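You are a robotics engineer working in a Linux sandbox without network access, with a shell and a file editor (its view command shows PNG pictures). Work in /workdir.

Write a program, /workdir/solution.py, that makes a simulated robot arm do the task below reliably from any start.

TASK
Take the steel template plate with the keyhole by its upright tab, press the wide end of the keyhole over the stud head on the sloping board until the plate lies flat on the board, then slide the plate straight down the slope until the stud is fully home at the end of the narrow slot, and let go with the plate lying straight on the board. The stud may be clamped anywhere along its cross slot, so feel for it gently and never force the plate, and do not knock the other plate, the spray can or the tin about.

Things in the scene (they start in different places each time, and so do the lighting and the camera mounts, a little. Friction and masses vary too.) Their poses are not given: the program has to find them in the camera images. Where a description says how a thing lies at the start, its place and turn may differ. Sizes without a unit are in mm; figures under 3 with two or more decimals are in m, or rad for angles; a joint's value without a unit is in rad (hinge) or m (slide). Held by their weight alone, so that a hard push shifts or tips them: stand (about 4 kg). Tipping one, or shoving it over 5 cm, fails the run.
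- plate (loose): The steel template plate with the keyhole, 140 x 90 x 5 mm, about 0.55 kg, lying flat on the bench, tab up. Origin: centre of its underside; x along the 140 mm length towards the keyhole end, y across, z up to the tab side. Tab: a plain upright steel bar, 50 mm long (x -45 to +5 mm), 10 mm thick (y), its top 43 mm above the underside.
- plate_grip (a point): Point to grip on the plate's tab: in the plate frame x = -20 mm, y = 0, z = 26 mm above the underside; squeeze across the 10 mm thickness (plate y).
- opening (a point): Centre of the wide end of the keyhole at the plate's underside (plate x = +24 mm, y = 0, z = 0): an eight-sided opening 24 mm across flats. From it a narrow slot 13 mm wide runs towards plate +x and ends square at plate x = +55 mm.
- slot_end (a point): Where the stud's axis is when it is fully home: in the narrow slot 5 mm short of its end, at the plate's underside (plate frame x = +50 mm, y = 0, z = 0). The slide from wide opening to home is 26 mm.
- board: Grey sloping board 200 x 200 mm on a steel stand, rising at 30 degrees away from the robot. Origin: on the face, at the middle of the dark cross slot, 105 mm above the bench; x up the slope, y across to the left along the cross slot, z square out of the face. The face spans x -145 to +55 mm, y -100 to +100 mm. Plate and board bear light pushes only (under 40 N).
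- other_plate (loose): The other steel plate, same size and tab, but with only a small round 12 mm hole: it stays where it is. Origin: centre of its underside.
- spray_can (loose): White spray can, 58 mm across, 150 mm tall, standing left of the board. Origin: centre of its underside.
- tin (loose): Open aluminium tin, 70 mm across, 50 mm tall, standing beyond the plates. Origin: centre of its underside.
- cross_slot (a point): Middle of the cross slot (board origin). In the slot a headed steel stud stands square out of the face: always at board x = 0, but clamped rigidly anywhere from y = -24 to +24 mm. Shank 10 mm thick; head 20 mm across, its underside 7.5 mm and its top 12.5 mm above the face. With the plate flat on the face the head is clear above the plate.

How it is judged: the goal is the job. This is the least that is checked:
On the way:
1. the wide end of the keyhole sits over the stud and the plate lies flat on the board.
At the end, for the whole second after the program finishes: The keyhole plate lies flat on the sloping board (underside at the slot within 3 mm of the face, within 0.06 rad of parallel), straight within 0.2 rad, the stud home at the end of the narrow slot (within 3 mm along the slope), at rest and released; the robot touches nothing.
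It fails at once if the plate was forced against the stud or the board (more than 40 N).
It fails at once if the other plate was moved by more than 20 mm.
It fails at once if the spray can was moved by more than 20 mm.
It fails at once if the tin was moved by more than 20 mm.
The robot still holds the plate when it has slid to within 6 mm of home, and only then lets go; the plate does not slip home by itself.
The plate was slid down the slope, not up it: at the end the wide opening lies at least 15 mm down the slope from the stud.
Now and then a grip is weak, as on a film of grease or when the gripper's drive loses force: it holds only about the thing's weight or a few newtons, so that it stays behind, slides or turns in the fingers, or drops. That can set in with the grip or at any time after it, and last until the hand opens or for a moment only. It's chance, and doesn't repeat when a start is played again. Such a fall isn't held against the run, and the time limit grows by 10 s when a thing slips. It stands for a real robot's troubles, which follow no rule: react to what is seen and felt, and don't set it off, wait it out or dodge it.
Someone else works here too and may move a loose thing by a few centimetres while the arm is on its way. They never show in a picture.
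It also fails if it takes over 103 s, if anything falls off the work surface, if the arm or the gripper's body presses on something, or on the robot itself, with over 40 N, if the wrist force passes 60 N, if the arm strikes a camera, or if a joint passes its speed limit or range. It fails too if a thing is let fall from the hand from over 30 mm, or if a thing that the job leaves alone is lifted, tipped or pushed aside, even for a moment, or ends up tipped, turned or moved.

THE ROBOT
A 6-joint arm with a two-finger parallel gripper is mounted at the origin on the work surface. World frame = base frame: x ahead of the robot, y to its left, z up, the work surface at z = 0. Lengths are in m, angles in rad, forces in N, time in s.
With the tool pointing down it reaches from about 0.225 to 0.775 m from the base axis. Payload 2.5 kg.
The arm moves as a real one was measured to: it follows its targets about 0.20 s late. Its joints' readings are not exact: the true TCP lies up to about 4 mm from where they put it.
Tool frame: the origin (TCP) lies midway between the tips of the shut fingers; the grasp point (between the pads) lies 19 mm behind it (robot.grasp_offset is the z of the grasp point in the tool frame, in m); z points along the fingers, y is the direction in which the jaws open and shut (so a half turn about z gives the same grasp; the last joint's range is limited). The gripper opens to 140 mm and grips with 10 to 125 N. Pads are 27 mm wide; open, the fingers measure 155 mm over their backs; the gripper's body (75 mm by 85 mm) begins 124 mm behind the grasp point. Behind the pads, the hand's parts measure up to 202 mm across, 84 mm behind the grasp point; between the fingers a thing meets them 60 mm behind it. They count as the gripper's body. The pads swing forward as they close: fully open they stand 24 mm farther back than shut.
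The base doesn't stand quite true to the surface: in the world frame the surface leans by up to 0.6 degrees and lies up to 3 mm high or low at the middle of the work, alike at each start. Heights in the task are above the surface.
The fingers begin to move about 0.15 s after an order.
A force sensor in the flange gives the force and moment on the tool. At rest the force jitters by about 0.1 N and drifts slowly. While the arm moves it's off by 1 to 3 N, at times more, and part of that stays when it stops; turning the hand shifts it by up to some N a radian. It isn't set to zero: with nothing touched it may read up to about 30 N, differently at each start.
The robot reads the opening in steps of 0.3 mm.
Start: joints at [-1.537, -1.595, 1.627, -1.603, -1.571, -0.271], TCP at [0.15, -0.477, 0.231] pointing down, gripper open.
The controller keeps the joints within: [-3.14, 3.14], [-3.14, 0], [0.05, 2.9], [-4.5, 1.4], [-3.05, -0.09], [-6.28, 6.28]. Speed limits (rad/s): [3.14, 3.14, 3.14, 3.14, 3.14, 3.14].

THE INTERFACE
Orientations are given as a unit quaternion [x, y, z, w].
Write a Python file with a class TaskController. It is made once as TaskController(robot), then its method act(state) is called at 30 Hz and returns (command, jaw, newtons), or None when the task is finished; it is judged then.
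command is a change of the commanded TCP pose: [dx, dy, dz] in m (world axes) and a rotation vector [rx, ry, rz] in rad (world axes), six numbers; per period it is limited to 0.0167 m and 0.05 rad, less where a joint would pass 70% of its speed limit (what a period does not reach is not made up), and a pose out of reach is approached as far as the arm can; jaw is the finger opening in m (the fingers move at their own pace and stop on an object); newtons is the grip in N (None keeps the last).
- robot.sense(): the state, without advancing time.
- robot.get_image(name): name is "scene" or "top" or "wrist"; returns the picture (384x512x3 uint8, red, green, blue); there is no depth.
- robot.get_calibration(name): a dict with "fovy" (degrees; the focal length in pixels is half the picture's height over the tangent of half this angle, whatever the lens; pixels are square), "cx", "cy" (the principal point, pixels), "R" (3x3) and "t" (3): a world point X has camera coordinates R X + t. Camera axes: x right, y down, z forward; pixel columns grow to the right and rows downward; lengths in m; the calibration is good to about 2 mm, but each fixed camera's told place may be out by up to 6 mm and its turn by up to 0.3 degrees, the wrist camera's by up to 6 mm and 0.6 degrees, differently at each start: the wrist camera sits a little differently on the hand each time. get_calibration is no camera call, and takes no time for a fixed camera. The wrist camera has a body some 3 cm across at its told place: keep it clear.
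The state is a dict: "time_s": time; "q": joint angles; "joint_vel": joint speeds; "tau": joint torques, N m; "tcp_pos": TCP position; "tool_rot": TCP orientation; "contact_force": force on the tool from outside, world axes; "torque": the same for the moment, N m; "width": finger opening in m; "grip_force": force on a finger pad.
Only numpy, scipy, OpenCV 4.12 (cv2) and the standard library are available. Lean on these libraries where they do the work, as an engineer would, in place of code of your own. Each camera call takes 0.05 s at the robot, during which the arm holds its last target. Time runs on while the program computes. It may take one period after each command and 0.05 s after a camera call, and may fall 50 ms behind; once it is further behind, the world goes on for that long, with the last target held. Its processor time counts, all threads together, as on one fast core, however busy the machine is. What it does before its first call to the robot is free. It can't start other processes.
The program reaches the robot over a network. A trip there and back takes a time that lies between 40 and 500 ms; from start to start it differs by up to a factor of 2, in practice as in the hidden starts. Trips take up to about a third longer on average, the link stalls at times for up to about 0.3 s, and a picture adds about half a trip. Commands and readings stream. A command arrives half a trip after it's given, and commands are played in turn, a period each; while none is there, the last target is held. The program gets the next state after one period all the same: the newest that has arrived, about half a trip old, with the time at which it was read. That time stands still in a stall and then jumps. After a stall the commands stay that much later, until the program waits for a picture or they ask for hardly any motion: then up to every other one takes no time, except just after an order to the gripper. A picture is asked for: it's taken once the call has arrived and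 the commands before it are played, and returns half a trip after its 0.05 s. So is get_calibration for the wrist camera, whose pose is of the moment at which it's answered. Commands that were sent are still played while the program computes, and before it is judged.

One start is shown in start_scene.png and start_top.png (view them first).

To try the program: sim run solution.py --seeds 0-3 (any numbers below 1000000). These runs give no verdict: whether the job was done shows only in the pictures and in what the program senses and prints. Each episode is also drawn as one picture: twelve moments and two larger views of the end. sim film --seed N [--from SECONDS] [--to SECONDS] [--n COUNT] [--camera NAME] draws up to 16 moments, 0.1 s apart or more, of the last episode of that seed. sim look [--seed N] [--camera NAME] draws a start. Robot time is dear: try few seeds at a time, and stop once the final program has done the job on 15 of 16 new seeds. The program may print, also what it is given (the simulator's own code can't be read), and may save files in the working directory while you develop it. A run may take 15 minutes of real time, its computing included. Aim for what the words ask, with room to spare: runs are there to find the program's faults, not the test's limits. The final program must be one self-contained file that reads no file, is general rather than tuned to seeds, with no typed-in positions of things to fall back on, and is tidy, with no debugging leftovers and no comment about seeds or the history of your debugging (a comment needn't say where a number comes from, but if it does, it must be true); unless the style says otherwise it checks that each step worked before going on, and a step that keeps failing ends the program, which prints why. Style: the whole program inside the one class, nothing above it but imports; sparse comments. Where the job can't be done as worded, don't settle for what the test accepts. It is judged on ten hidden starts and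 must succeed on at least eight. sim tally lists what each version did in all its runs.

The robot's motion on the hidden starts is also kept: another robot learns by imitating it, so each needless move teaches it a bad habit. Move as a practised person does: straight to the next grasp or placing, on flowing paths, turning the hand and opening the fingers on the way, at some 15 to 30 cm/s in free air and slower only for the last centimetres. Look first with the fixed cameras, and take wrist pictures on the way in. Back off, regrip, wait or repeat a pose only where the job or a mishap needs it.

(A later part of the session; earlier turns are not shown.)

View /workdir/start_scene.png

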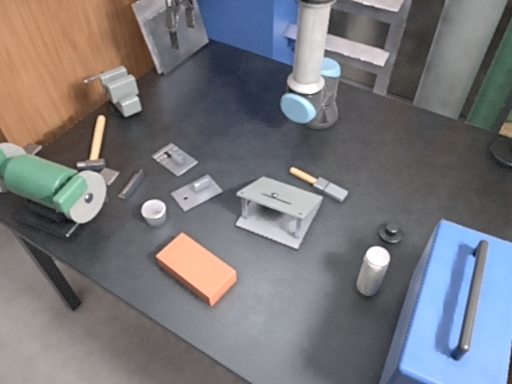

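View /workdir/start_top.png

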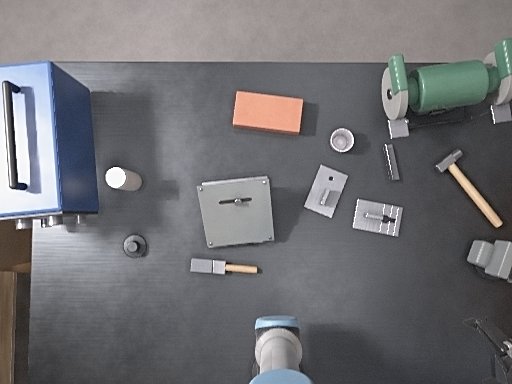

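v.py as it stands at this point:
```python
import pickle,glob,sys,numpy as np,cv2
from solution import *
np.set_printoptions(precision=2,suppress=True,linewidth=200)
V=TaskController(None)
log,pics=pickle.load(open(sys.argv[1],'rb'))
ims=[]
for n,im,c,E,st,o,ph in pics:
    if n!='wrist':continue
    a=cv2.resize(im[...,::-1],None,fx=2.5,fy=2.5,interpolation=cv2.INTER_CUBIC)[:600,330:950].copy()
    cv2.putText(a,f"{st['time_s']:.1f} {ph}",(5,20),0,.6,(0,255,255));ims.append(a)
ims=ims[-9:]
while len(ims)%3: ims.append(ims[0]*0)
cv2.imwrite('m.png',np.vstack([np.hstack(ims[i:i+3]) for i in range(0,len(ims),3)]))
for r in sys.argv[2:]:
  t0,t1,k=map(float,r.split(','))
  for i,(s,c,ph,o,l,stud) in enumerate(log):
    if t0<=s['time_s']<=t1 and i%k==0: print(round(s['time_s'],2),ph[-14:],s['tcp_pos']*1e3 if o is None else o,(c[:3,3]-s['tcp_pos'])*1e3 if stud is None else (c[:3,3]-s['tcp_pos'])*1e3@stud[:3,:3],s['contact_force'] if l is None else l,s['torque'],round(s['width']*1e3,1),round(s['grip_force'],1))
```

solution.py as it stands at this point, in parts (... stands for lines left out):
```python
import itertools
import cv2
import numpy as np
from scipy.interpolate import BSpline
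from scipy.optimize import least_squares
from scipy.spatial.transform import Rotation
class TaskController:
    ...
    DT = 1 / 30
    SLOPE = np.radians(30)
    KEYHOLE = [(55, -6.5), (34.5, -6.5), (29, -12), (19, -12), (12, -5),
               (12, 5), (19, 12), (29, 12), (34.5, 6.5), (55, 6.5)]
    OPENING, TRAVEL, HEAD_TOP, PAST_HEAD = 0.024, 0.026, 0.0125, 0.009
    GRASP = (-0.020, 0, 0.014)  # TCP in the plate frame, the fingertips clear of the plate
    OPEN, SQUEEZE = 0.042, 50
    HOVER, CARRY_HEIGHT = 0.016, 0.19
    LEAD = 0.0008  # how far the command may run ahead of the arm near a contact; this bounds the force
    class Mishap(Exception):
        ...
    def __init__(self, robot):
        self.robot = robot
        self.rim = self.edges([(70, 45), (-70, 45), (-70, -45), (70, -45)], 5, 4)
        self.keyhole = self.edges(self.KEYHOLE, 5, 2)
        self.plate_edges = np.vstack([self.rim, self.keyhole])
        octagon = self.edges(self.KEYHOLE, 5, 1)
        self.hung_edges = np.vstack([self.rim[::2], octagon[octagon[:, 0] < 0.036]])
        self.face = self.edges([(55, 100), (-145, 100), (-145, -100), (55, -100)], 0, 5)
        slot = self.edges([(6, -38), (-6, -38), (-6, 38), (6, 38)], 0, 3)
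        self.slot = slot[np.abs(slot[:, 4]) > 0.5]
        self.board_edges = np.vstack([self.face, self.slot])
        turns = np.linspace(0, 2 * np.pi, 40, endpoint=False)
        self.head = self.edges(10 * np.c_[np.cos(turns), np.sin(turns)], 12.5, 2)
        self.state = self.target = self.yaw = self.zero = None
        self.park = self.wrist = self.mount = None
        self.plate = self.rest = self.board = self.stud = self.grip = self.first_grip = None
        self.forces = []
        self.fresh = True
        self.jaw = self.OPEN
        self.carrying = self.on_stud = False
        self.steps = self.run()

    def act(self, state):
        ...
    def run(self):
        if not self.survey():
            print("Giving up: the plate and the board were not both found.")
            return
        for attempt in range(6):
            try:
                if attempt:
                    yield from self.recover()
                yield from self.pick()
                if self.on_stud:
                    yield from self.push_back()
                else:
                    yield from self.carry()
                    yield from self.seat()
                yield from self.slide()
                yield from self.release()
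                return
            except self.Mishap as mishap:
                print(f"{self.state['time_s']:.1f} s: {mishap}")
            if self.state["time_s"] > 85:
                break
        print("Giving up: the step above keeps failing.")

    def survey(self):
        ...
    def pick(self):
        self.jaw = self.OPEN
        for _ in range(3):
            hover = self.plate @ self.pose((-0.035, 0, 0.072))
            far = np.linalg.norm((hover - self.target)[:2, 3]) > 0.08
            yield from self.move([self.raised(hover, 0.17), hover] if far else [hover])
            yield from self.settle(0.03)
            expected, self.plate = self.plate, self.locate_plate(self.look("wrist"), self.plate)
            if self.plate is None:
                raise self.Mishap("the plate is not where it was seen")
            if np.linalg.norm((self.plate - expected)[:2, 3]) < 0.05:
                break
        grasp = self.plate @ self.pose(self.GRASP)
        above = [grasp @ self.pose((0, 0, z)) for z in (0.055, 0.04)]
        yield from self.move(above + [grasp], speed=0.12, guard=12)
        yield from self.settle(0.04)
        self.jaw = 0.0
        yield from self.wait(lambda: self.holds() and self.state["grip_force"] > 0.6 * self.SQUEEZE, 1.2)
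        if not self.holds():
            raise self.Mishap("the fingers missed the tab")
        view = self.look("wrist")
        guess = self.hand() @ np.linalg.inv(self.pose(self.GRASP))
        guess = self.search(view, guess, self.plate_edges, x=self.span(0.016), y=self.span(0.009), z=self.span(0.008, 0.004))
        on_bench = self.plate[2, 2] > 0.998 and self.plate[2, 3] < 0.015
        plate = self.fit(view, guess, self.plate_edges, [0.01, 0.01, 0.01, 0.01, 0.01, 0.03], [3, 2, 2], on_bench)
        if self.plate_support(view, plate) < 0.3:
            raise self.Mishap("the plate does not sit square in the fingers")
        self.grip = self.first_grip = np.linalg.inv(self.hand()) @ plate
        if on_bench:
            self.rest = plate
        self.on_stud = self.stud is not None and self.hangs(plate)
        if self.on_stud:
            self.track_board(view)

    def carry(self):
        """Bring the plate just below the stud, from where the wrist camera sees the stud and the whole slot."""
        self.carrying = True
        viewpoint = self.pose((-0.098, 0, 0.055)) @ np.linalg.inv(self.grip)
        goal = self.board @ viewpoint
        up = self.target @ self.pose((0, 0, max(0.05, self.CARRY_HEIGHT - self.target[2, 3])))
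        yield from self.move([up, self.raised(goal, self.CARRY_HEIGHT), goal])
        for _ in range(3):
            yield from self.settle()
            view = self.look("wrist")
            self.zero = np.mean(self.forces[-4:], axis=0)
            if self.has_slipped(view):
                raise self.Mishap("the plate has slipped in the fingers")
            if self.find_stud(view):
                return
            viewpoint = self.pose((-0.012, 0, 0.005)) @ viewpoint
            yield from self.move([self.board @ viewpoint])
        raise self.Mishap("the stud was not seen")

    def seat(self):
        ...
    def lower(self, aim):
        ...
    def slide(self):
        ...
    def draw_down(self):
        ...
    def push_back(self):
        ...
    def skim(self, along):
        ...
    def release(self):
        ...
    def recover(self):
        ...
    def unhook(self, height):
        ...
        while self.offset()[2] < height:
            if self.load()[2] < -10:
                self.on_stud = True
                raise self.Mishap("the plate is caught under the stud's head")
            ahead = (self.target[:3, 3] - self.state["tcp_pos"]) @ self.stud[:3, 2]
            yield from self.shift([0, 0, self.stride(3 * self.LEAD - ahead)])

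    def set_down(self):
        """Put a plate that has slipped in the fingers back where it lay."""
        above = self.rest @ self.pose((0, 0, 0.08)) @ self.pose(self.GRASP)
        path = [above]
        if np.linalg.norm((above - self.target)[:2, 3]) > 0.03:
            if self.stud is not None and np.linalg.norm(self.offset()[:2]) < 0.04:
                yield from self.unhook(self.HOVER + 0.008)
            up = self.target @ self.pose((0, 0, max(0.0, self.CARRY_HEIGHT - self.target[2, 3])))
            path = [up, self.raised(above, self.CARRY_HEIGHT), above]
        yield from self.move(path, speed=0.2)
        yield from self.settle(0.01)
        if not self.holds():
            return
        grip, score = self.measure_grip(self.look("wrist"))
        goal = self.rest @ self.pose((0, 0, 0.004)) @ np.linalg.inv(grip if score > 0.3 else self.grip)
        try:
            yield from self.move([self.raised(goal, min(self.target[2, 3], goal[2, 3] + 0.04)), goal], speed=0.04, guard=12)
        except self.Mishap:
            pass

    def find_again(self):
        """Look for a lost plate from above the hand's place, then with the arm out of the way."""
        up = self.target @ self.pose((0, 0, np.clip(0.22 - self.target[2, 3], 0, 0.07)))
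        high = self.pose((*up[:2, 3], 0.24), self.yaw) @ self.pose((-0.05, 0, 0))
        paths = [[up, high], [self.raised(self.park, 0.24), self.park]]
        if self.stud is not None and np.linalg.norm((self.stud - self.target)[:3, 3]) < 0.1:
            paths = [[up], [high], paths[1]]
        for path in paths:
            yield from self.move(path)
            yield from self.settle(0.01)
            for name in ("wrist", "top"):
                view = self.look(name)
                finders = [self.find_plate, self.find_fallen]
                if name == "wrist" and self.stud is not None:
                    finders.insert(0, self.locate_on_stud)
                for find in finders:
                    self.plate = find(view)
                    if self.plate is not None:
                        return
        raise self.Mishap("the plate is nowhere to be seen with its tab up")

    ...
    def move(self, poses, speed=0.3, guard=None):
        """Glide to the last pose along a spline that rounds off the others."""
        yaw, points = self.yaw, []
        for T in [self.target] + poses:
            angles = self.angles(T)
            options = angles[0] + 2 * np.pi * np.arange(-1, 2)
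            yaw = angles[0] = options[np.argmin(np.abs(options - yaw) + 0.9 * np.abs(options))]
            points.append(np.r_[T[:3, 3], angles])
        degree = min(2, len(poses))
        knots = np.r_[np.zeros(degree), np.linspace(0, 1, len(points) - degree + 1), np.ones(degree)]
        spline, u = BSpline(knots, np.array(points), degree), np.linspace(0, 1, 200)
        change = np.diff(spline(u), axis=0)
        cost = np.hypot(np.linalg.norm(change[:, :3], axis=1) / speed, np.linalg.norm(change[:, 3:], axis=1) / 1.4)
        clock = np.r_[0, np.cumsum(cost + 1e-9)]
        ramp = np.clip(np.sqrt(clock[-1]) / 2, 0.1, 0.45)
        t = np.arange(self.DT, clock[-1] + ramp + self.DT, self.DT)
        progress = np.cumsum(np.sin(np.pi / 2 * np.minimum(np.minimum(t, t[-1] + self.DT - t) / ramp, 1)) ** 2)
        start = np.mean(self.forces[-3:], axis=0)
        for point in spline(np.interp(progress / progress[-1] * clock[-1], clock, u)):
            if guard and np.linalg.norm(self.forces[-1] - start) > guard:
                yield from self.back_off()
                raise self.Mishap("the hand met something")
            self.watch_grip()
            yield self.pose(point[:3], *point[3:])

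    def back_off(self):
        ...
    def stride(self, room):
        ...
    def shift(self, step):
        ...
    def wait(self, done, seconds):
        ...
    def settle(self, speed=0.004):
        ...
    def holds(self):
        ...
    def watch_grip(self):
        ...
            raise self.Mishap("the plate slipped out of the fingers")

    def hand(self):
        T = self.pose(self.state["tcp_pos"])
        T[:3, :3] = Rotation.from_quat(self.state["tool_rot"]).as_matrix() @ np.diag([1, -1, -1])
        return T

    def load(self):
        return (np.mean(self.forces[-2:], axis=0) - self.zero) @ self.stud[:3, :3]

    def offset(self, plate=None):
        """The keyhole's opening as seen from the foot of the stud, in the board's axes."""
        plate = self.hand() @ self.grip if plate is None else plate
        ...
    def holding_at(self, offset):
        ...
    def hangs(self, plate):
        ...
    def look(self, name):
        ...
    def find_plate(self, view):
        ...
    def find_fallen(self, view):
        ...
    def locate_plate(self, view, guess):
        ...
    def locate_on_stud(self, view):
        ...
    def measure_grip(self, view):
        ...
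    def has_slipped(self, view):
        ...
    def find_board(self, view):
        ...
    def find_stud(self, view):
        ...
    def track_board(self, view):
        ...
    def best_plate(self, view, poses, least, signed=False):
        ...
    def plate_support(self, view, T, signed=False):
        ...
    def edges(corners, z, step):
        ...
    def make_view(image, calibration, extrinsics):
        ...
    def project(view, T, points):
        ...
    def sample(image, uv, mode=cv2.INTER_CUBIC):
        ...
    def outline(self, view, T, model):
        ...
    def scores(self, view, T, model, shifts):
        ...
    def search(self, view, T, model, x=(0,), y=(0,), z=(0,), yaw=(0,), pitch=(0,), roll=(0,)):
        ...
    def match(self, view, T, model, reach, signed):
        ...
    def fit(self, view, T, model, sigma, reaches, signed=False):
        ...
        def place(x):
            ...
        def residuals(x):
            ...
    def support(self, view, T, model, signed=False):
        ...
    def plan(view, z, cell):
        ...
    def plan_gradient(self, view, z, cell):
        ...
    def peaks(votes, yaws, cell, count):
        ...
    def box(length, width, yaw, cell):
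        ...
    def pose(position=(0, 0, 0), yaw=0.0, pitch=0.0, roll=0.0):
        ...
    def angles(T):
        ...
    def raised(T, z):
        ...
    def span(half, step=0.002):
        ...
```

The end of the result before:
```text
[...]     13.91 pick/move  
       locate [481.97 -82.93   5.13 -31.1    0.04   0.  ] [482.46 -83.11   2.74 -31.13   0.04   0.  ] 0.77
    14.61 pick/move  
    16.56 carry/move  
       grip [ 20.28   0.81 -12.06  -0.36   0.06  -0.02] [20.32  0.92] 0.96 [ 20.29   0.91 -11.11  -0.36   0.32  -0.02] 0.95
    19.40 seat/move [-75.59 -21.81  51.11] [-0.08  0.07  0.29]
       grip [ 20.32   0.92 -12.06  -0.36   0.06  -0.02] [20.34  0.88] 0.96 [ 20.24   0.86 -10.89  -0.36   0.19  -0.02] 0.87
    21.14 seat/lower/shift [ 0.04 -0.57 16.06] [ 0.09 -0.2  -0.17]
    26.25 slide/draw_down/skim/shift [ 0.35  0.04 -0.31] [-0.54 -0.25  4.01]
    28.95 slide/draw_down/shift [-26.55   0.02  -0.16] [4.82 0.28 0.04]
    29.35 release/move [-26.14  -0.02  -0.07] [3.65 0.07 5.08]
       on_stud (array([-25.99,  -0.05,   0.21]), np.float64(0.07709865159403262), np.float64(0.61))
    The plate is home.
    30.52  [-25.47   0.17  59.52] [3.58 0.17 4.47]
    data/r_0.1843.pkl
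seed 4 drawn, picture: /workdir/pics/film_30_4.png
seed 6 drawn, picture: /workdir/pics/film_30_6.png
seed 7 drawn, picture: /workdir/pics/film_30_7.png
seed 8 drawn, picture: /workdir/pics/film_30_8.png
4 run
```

```bash
cd /workdir; python3 v.py data/r_0.1843.pkl 12.6,14,3; sim film --seed 8 --from 5.5 --to 14.5 --n 16 --camera scene
```

View /workdir/m.png

```text
12.68 /set_down/move [464.72 -73.07  76.51] [ -0.12  -0.18 -14.66] [ 3.99 -0.85  4.24] [ 0.08  0.02 -0.06] 10.2 0.0
12.78 /set_down/move [464.7  -73.13  72.35] [ -0.11  -0.16 -14.39] [ 4.51 -0.33  3.74] [ 0.07  0.01 -0.05] 10.2 0.0
12.88 /set_down/move [464.67 -73.18  68.48] [ -0.1   -0.15 -14.41] [ 4.37 -0.8   3.79] [ 0.07  0.02 -0.06] 10.2 0.0
12.97 /set_down/move [464.65 -73.23  64.92] [ -0.1   -0.13 -14.74] [ 4.89 -1.17  3.48] [ 0.08  0.02 -0.07] 10.2 0.0
13.08 /set_down/move [464.62 -73.27  60.7 ] [ -0.09  -0.12 -14.41] [ 3.77 -1.    3.62] [ 0.06  0.02 -0.06] 10.2 0.0
13.17 /set_down/move [464.6  -73.31  57.46] [ -0.08  -0.11 -15.06] [ 4.67 -0.64  3.5 ] [ 0.07  0.03 -0.06] 10.2 0.0
13.28 /set_down/move [464.59 -73.35  52.92] [ -0.08  -0.09 -14.42] [4.28 0.22 3.95] [ 0.06  0.   -0.06] 10.2 0.0
13.38 /set_down/move [464.58 -73.38  49.37] [ -0.08  -0.07 -14.75] [ 3.97 -0.85  3.96] [ 0.08  0.03 -0.06] 10.2 0.0
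13.48 /move/back_off [465.54 -73.67  46.24] [-0.98  0.25 -3.73] [-2.72  2.8  45.38] [ 1.65  2.16 -0.04] 10.2 19.7
13.58 recover/wait [465.17 -73.58  42.11] [-0.57  0.18  5.  ] [5.18 0.73 4.01] [ 0.43 -0.24 -0.07] 10.2 0.6
13.67 recover/wait [464.65 -73.33  38.35] [-0.05 -0.07  8.76] [5.16 0.56 3.86] [ 0.4  -0.23 -0.07] 10.2 0.6
13.78 recover/wait [464.37 -73.23  40.18] [ 0.23 -0.17  6.93] [4.95 0.68 3.4 ] [ 0.26 -0.08 -0.08] 10.2 0.3
13.88 recover/wait [464.65 -73.4   44.02] [-0.05  0.    3.09] [ 4.49 -1.07  3.71] [ 0.06  0.   -0.06] 17.9 0.0
13.97 pick/move [464.66 -73.43  45.68] [-2.81  1.89  7.99] [ 4.46 -0.93  3.78] [ 0.06  0.02 -0.06] 38.6 0.0
picture: /workdir/pics/part_1_8.png
```

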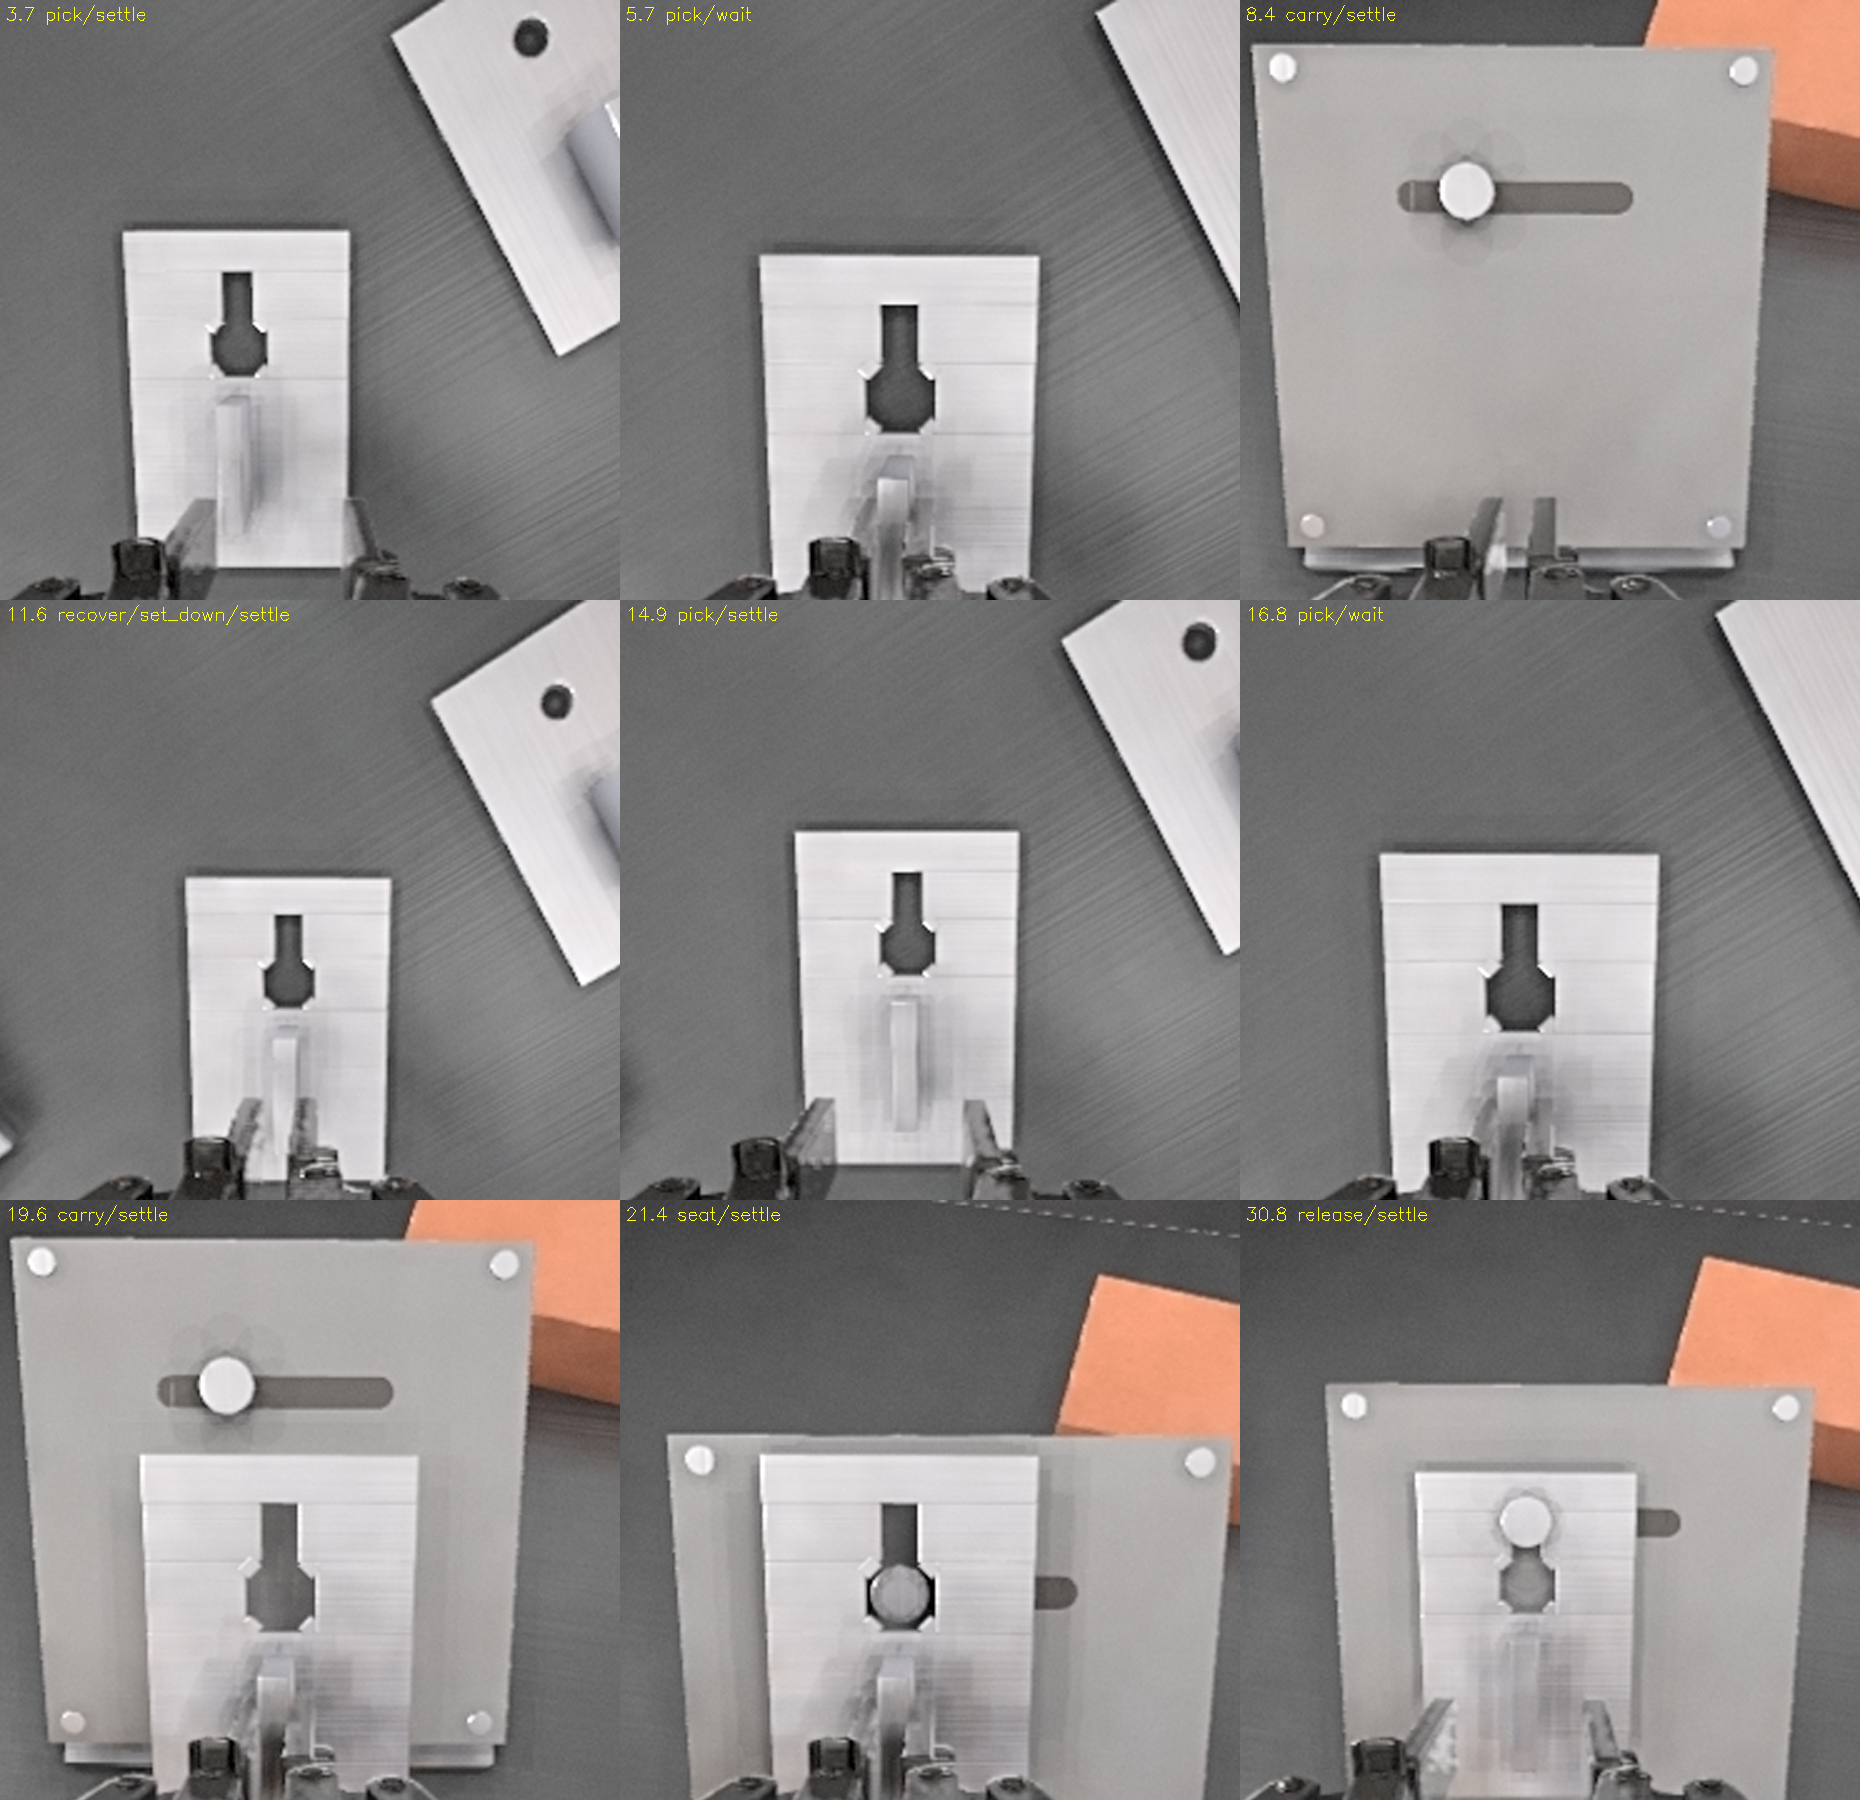

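```bash
cd /workdir; python3 - <<'E'
s=open('solution.py').read()
def rep(a,b):
    global s
    assert a in s,a
    s=s.replace(a,b)
def block(a,b,t):
    global s
    i=s.index('    def '+a); j=s.index(b,i); s=s[:i]+t+s[j:]
block('set_down','    def find_again','''    def set_down(self):
        """Put a plate that has slipped in the fingers back where it lay."""
        above = self.rest @ self.pose((0, 0, 0.08)) @ self.pose(self.GRASP)
        path = [above]
        if np.linalg.norm((above - self.target)[:2, 3]) > 0.03:
            if self.stud is not None and np.linalg.norm(self.offset()[:2]) < 0.04:
                yield from self.unhook(self.HOVER + 0.008)
            path = [self.lifted(self.CARRY_HEIGHT), self.raised(above, self.CARRY_HEIGHT), above]
        self.carrying = True
        yield from self.move(path, speed=0.25)
        yield from self.settle(0.01)
        self.carrying = False
        view = self.look("wrist")
        grip, score = self.measure_grip(view)
        if score < 0.4 and self.locate_plate(view, self.rest) is not None:
            return
        goal = self.rest @ self.pose((0, 0, 0.004)) @ np.linalg.inv(grip if score > 0.4 else self.grip)
        path = [self.raised(goal, min(self.target[2, 3], goal[2, 3] + 0.04)), goal]
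        yield from self.move(path, speed=0.05 if score > 0.4 else 0.008, guard=8)

''')
rep('''        up = self.target @ self.pose((0, 0, max(0.05, self.CARRY_HEIGHT - self.target[2, 3])))
        yield from self.move([up, self.raised''','''        yield from self.move([self.lifted(self.CARRY_HEIGHT), self.raised''')
rep('''    def load(self):''','''    def lifted(self, z):
        """The target drawn back along the fingers to about the height z."""
        return self.target @ self.pose((0, 0, max(0.0, z - self.target[2, 3])))

    def load(self):''')
rep("up = self.target @ self.pose((0, 0, np.clip(0.22 - self.target[2, 3], 0, 0.07)))","up = self.lifted(min(0.22, self.target[2, 3] + 0.07))")
rep('''            if self.state["time_s"] > 85:
                break
''','')
# guarded moves report contact instead of raising
rep('''                yield from self.back_off()
                raise self.Mishap("the hand met something")
            self.watch_grip()
            yield self.pose(point[:3], *point[3:])
''','''                yield from self.back_off()
                return False
            self.watch_grip()
            yield self.pose(point[:3], *point[3:])
        return True
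''')
rep('rounds off the others."""','rounds off the others; False if a force above guard stopped it."""')
rep('''        yield from self.move(above + [grasp], speed=0.12, guard=12)
''','''        if not (yield from self.move(above + [grasp], speed=0.12, guard=12)):
            raise self.Mishap("the hand met something on its way to the tab")
''')
rep("[self.rim[::2], octagon[octagon[:, 0] < 0.036]])","[self.rim[::2], octagon[octagon[:, 0] < 0.036]])  # what the head leaves visible")
open('solution.py','w').write(s)
E
sed -n 1,420p solution.py; awk 'length>125' solution.py | wc -l
```

```text
import itertools

import cv2
import numpy as np
from scipy.interpolate import BSpline
from scipy.optimize import least_squares
from scipy.spatial.transform import Rotation


class TaskController:
    """Hangs the keyhole plate on the stud.

    Poses are 4x4 matrices. The hand frame is the tool frame turned over (z up the fingers, x towards
    the wrist camera), so that it lies parallel to the held plate. Plate and stud are both measured
    with the wrist camera, whose mounting error then cancels.
    """

    DT = 1 / 30
    SLOPE = np.radians(30)
    KEYHOLE = [(55, -6.5), (34.5, -6.5), (29, -12), (19, -12), (12, -5),
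               (12, 5), (19, 12), (29, 12), (34.5, 6.5), (55, 6.5)]
    OPENING, TRAVEL, HEAD_TOP, PAST_HEAD = 0.024, 0.026, 0.0125, 0.009
    GRASP = (-0.020, 0, 0.014)  # TCP in the plate frame, the fingertips clear of the plate
    OPEN, SQUEEZE = 0.042, 50
    HOVER, CARRY_HEIGHT = 0.016, 0.19
    LEAD = 0.0008  # how far the command may run ahead of the arm near a contact; this bounds the force

    class Mishap(Exception):
        pass

    def __init__(self, robot):
        self.robot = robot
        self.rim = self.edges([(70, 45), (-70, 45), (-70, -45), (70, -45)], 5, 4)
        self.keyhole = self.edges(self.KEYHOLE, 5, 2)
        self.plate_edges = np.vstack([self.rim, self.keyhole])
        octagon = self.edges(self.KEYHOLE, 5, 1)
        self.hung_edges = np.vstack([self.rim[::2], octagon[octagon[:, 0] < 0.036]])  # what the head leaves visible
        self.face = self.edges([(55, 100), (-145, 100), (-145, -100), (55, -100)], 0, 5)
        slot = self.edges([(6, -38), (-6, -38), (-6, 38), (6, 38)], 0, 3)
        self.slot = slot[np.abs(slot[:, 4]) > 0.5]
        self.board_edges = np.vstack([self.face, self.slot])
        turns = np.linspace(0, 2 * np.pi, 40, endpoint=False)
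        self.head = self.edges(10 * np.c_[np.cos(turns), np.sin(turns)], 12.5, 2)
        self.state = self.target = self.yaw = self.zero = None
        self.park = self.wrist = self.mount = None
        self.plate = self.rest = self.board = self.stud = self.grip = self.first_grip = None
        self.forces = []
        self.fresh = True
        self.jaw = self.OPEN
        self.carrying = self.on_stud = False
        self.steps = self.run()

    def act(self, state):
        self.fresh = self.state is None or state["time_s"] > self.state["time_s"]
        self.state = state
        if self.fresh:
            self.forces = self.forces[-7:] + [state["contact_force"]]
        if self.target is None:
            self.target = self.hand()
            self.yaw = self.angles(self.target)[0]
        new = next(self.steps, None)
        if new is None:
            return None
        turn = Rotation.from_matrix(new[:3, :3] @ self.target[:3, :3].T).as_rotvec()
        command = np.r_[new[:3, 3] - self.target[:3, 3], turn]
        self.yaw += (self.angles(new)[0] - self.yaw + np.pi) % (2 * np.pi) - np.pi
        self.target = new
        return command, self.jaw, self.SQUEEZE

    # The job

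    def run(self):
        if not self.survey():
            print("Giving up: the plate and the board were not both found.")
            return
        for attempt in range(6):
            try:
                if attempt:
                    yield from self.recover()
                yield from self.pick()
                if self.on_stud:
                    yield from self.push_back()
                else:
                    yield from self.carry()
                    yield from self.seat()
                yield from self.slide()
                yield from self.release()
                return
            except self.Mishap as mishap:
                print(f"{self.state['time_s']:.1f} s: {mishap}")
        print("Giving up: the step above keeps failing.")

    def survey(self):
        self.park = self.hand()
        self.wrist = dict(self.robot.get_calibration("wrist"))
        self.mount = np.c_[self.wrist["R"], self.wrist["t"]] @ self.park
        for name in ("top", "scene", "top"):
            view = self.look(name)
            if self.plate is None:
                self.plate = self.find_plate(view)
            if self.board is None:
                self.board = self.find_board(view)
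            if self.plate is not None and self.board is not None:
                self.rest = self.plate
                return True
        return False

    def pick(self):
        self.jaw = self.OPEN
        for _ in range(3):
            hover = self.plate @ self.pose((-0.035, 0, 0.072))
            far = np.linalg.norm((hover - self.target)[:2, 3]) > 0.08
            yield from self.move([self.raised(hover, 0.17), hover] if far else [hover])
            yield from self.settle(0.03)
            expected, self.plate = self.plate, self.locate_plate(self.look("wrist"), self.plate)
            if self.plate is None:
                raise self.Mishap("the plate is not where it was seen")
            if np.linalg.norm((self.plate - expected)[:2, 3]) < 0.05:
                break
        grasp = self.plate @ self.pose(self.GRASP)
        above = [grasp @ self.pose((0, 0, z)) for z in (0.055, 0.04)]
        if not (yield from self.move(above + [grasp], speed=0.12, guard=12)):
            raise self.Mishap("the hand met something on its way to the tab")
        yield from self.settle(0.04)
        self.jaw = 0.0
        yield from self.wait(lambda: self.holds() and self.state["grip_force"] > 0.6 * self.SQUEEZE, 1.2)
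        if not self.holds():
            raise self.Mishap("the fingers missed the tab")
        view = self.look("wrist")
        guess = self.hand() @ np.linalg.inv(self.pose(self.GRASP))
        guess = self.search(view, guess, self.plate_edges, x=self.span(0.016), y=self.span(0.009), z=self.span(0.008, 0.004))
        on_bench = self.plate[2, 2] > 0.998 and self.plate[2, 3] < 0.015
        plate = self.fit(view, guess, self.plate_edges, [0.01, 0.01, 0.01, 0.01, 0.01, 0.03], [3, 2, 2], on_bench)
        if self.plate_support(view, plate) < 0.3:
            raise self.Mishap("the plate does not sit square in the fingers")
        self.grip = self.first_grip = np.linalg.inv(self.hand()) @ plate
        if on_bench:
            self.rest = plate
        self.on_stud = self.stud is not None and self.hangs(plate)
        if self.on_stud:
            self.track_board(view)

    def carry(self):
        """Bring the plate just below the stud, from where the wrist camera sees the stud and the whole slot."""
        self.carrying = True
        viewpoint = self.pose((-0.098, 0, 0.055)) @ np.linalg.inv(self.grip)
        goal = self.board @ viewpoint
        yield from self.move([self.lifted(self.CARRY_HEIGHT), self.raised(goal, self.CARRY_HEIGHT), goal])
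        for _ in range(3):
            yield from self.settle()
            view = self.look("wrist")
            self.zero = np.mean(self.forces[-4:], axis=0)
            if self.has_slipped(view):
                raise self.Mishap("the plate has slipped in the fingers")
            if self.find_stud(view):
                return
            viewpoint = self.pose((-0.012, 0, 0.005)) @ viewpoint
            yield from self.move([self.board @ viewpoint])
        raise self.Mishap("the stud was not seen")

    def seat(self):
        sag = self.pose(self.target[:3, 3] - self.state["tcp_pos"])
        yield from self.move([sag @ self.holding_at(p) for p in ((-0.01, 0, 0.04), (0, 0, self.HOVER))], speed=0.18)
        for attempt, aim in enumerate(0.0018 * np.array([(0, 0), (0, 1), (0, -1), (1, 0), (-1, 0)])):
            yield from self.settle()
            view = self.look("wrist")
            self.track_board(view)
            if self.has_slipped(view):
                if not self.hangs(self.hand() @ self.grip):
                    raise self.Mishap("the plate has slipped in the fingers")
                aim = self.offset()[:2]
            elif attempt:
                yield from self.unhook(self.HOVER)
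            else:
                self.zero = np.mean(self.forces[-4:], axis=0)
            yield from self.lower(aim)
            if self.offset()[2] < self.PAST_HEAD:
                self.carrying, self.on_stud = False, True
                return
            print(f"Contact {1000 * self.offset()[2]:.0f} mm above the face; looking again.")
        raise self.Mishap("the opening does not go over the stud")

    def lower(self, aim):
        """Square onto the board, feeling the way past the stud's head, and press until the plate lies flat."""
        sent = self.offset()
        while True:
            now = self.offset()
            if self.load()[2] > (12 if 0.002 < now[2] < self.PAST_HEAD else 3):
                return
            if now[2] < -0.005:
                raise self.Mishap("no contact with the board")
            step = np.zeros(3)
            step[:2] = np.clip(0.25 * (aim - sent[:2]), -0.0005, 0.0005)
            if np.linalg.norm(aim - sent[:2]) < 0.0005:
                free_to = 0.0016 + (self.HEAD_TOP if now[2] > self.HEAD_TOP - 0.0006 else 0)
                step[2] = -self.stride(sent[2] - np.clip(free_to, now[2] - 2.5 * self.LEAD, now[2] - self.LEAD))
            sent += step
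            yield from self.shift(step)

    def slide(self):
        for _ in range(3):
            before = self.offset()[0]
            stopped = yield from self.draw_down()
            if stopped and abs(self.offset()[0] + self.TRAVEL) < 0.002:
                return
            yield from self.settle()
            plate = self.locate_on_stud(self.look("wrist"))
            if plate is None:
                raise self.Mishap("the plate no longer lies on the stud")
            self.grip = np.linalg.inv(self.hand()) @ plate
            if self.offset()[0] < 0.0015 - self.TRAVEL:
                return
            if self.offset()[0] > before - 0.003:
                break
        raise self.Mishap("the plate does not slide home")

    def draw_down(self):
        """Slide down the slope; True if the stud stopped the plate."""
        sent = self.offset()[0]
        for tick in range(300):
            now, load = self.offset()[0], self.load()
            stopped = load[0] > 4 + 0.8 * max(load[2], 0)
            if stopped or now < -self.TRAVEL - 0.003:
                break
            step = self.stride(sent - min(0.001 - self.TRAVEL, now - 2 * self.LEAD)) * np.clip((tick - 3) / 8, 0, 1)
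            sent -= step
            yield from self.skim(-step)
        yield from self.shift([now - sent, 0, 0])
        return stopped

    def push_back(self):
        """Bring a plate that ran down by itself back to the opening, so that it is slid home in the hand."""
        for _ in range(int(-self.offset()[0] / 0.0004) - 4):
            if self.load()[0] < -15:
                break
            yield from self.skim(0.0004)
        yield from self.settle()

    def skim(self, along):
        """One step along the slope, keeping a light press on the face and giving way sideways."""
        if not self.holds():
            raise self.Mishap("the tab slipped out of the fingers")
        _, side, press = self.load()
        give = 6e-5 * self.DT * self.fresh
        yield from self.shift([along, give * (side - np.clip(side, -2, 2)), give * (press - 4)])

    def release(self):
        self.jaw = self.OPEN
        if not (yield from self.wait(lambda: self.state["width"] > 0.018, 2.0)):
            raise self.Mishap("the fingers do not open")
        yield from self.move([self.target @ self.pose((0, 0, 0.06))], speed=0.15)
        yield from self.settle(0.01)
        view = self.look("wrist")
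        self.track_board(view)
        plate = self.locate_on_stud(view)
        if plate is None or abs(self.offset(plate)[0] + self.TRAVEL) > 0.003:
            raise self.Mishap("the released plate is not home")
        print("The plate is home.")

    # Recovery

    def recover(self):
        self.carrying = False
        if self.holds() and self.jaw == 0 and self.grip is not None and not self.on_stud:
            yield from self.set_down()
        self.jaw = self.OPEN
        yield from self.wait(lambda: self.state["width"] > 0.02, 2.0)
        if self.plate is not None and np.linalg.norm((self.rest - self.target)[:2, 3]) < 0.07:
            self.plate = self.rest
        else:
            yield from self.find_again()
        self.on_stud, self.grip = False, None

    def unhook(self, height):
        """Lift the plate clear of the stud's head, stopping if it catches."""
        while self.offset()[2] < height:
            if self.load()[2] < -10:
                self.on_stud = True
                raise self.Mishap("the plate is caught under the stud's head")
            ahead = (self.target[:3, 3] - self.state["tcp_pos"]) @ self.stud[:3, 2]
            yield from self.shift([0, 0, self.stride(3 * self.LEAD - ahead)])

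    def set_down(self):
        """Put a plate that has slipped in the fingers back where it lay."""
        above = self.rest @ self.pose((0, 0, 0.08)) @ self.pose(self.GRASP)
        path = [above]
        if np.linalg.norm((above - self.target)[:2, 3]) > 0.03:
            if self.stud is not None and np.linalg.norm(self.offset()[:2]) < 0.04:
                yield from self.unhook(self.HOVER + 0.008)
            path = [self.lifted(self.CARRY_HEIGHT), self.raised(above, self.CARRY_HEIGHT), above]
        self.carrying = True
        yield from self.move(path, speed=0.25)
        yield from self.settle(0.01)
        self.carrying = False
        view = self.look("wrist")
        grip, score = self.measure_grip(view)
        if score < 0.4 and self.locate_plate(view, self.rest) is not None:
            return
        goal = self.rest @ self.pose((0, 0, 0.004)) @ np.linalg.inv(grip if score > 0.4 else self.grip)
        path = [self.raised(goal, min(self.target[2, 3], goal[2, 3] + 0.04)), goal]
        yield from self.move(path, speed=0.05 if score > 0.4 else 0.008, guard=8)

    def find_again(self):
        """Look for a lost plate from above the hand's place, then with the arm out of the way."""
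        up = self.lifted(min(0.22, self.target[2, 3] + 0.07))
        high = self.pose((*up[:2, 3], 0.24), self.yaw) @ self.pose((-0.05, 0, 0))
        paths = [[up, high], [self.raised(self.park, 0.24), self.park]]
        if self.stud is not None and np.linalg.norm((self.stud - self.target)[:3, 3]) < 0.1:
            paths = [[up], [high], paths[1]]
        for path in paths:
            yield from self.move(path)
            yield from self.settle(0.01)
            for name in ("wrist", "top"):
                view = self.look(name)
                finders = [self.find_plate, self.find_fallen]
                if name == "wrist" and self.stud is not None:
                    finders.insert(0, self.locate_on_stud)
                for find in finders:
                    self.plate = find(view)
                    if self.plate is not None:
                        return
        raise self.Mishap("the plate is nowhere to be seen with its tab up")

    # Motion and touch

    def move(self, poses, speed=0.3, guard=None):
        """Glide to the last pose along a spline that rounds off the others; False if a force above guard stopped it."""
        yaw, points = self.yaw, []
        for T in [self.target] + poses:
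            angles = self.angles(T)
            options = angles[0] + 2 * np.pi * np.arange(-1, 2)
            yaw = angles[0] = options[np.argmin(np.abs(options - yaw) + 0.9 * np.abs(options))]
            points.append(np.r_[T[:3, 3], angles])
        degree = min(2, len(poses))
        knots = np.r_[np.zeros(degree), np.linspace(0, 1, len(points) - degree + 1), np.ones(degree)]
        spline, u = BSpline(knots, np.array(points), degree), np.linspace(0, 1, 200)
        change = np.diff(spline(u), axis=0)
        cost = np.hypot(np.linalg.norm(change[:, :3], axis=1) / speed, np.linalg.norm(change[:, 3:], axis=1) / 1.4)
        clock = np.r_[0, np.cumsum(cost + 1e-9)]
        ramp = np.clip(np.sqrt(clock[-1]) / 2, 0.1, 0.45)
        t = np.arange(self.DT, clock[-1] + ramp + self.DT, self.DT)
        progress = np.cumsum(np.sin(np.pi / 2 * np.minimum(np.minimum(t, t[-1] + self.DT - t) / ramp, 1)) ** 2)
        start = np.mean(self.forces[-3:], axis=0)
        for point in spline(np.interp(progress / progress[-1] * clock[-1], clock, u)):
            if guard and np.linalg.norm(self.forces[-1] - start) > guard:
                yield from self.back_off()
                return False
            self.watch_grip()
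            yield self.pose(point[:3], *point[3:])
        return True

    def back_off(self):
        T = self.target.copy()
        for position in np.linspace(T[:3, 3], self.state["tcp_pos"], 4)[1:]:
            T = T.copy()
            T[:3, 3] = position
            yield T

    def stride(self, room):
        return np.clip(room, 0.0006 * self.DT * self.fresh, 0.02 * self.DT)

    def shift(self, step):
        """One step in the board's axes."""
        self.watch_grip()
        T = self.target.copy()
        T[:3, 3] += self.stud[:3, :3] @ step
        yield T

    def wait(self, done, seconds):
        for _ in range(int(seconds / self.DT)):
            if done():
                return True
            yield self.target
        return done()

    def settle(self, speed=0.004):
        end = self.state["time_s"]
        for _ in range(45):
            last = self.state
            self.watch_grip()
            yield self.target
            if self.fresh:
                moved = np.linalg.norm(self.state["tcp_pos"] - last["tcp_pos"])
                behind = np.linalg.norm(self.state["tcp_pos"] - self.target[:3, 3])
                elapsed = self.state["time_s"] - last["time_s"]
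                if moved < speed * elapsed and behind < 0.005 and self.state["time_s"] > end + 0.1:
                    return

    def holds(self):
        return 0.005 < self.state["width"] < 0.013

    def watch_grip(self):
        if self.carrying and not self.holds():
            raise self.Mishap("the plate slipped out of the fingers")

    def hand(self):
        T = self.pose(self.state["tcp_pos"])
        T[:3, :3] = Rotation.from_quat(self.state["tool_rot"]).as_matrix() @ np.diag([1, -1, -1])
        return T

    def lifted(self, z):
        """The target drawn back along the fingers to about the height z."""
        return self.target @ self.pose((0, 0, max(0.0, z - self.target[2, 3])))

    def load(self):
        return (np.mean(self.forces[-2:], axis=0) - self.zero) @ self.stud[:3, :3]

    def offset(self, plate=None):
        """The keyhole's opening as seen from the foot of the stud, in the board's axes."""
        plate = self.hand() @ self.grip if plate is None else plate
        return (np.linalg.inv(self.stud) @ plate @ [self.OPENING, 0, 0, 1])[:3]

    def holding_at(self, offset):
        return self.stud @ self.pose(np.subtract(offset, (self.OPENING, 0, 0))) @ np.linalg.inv(self.grip)

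    def hangs(self, plate):
        x, y, z = self.offset(plate)
        return -0.032 < x < 0.005 and abs(y) < 0.008 and z < self.PAST_HEAD - 0.002

    # Finding things
0
```

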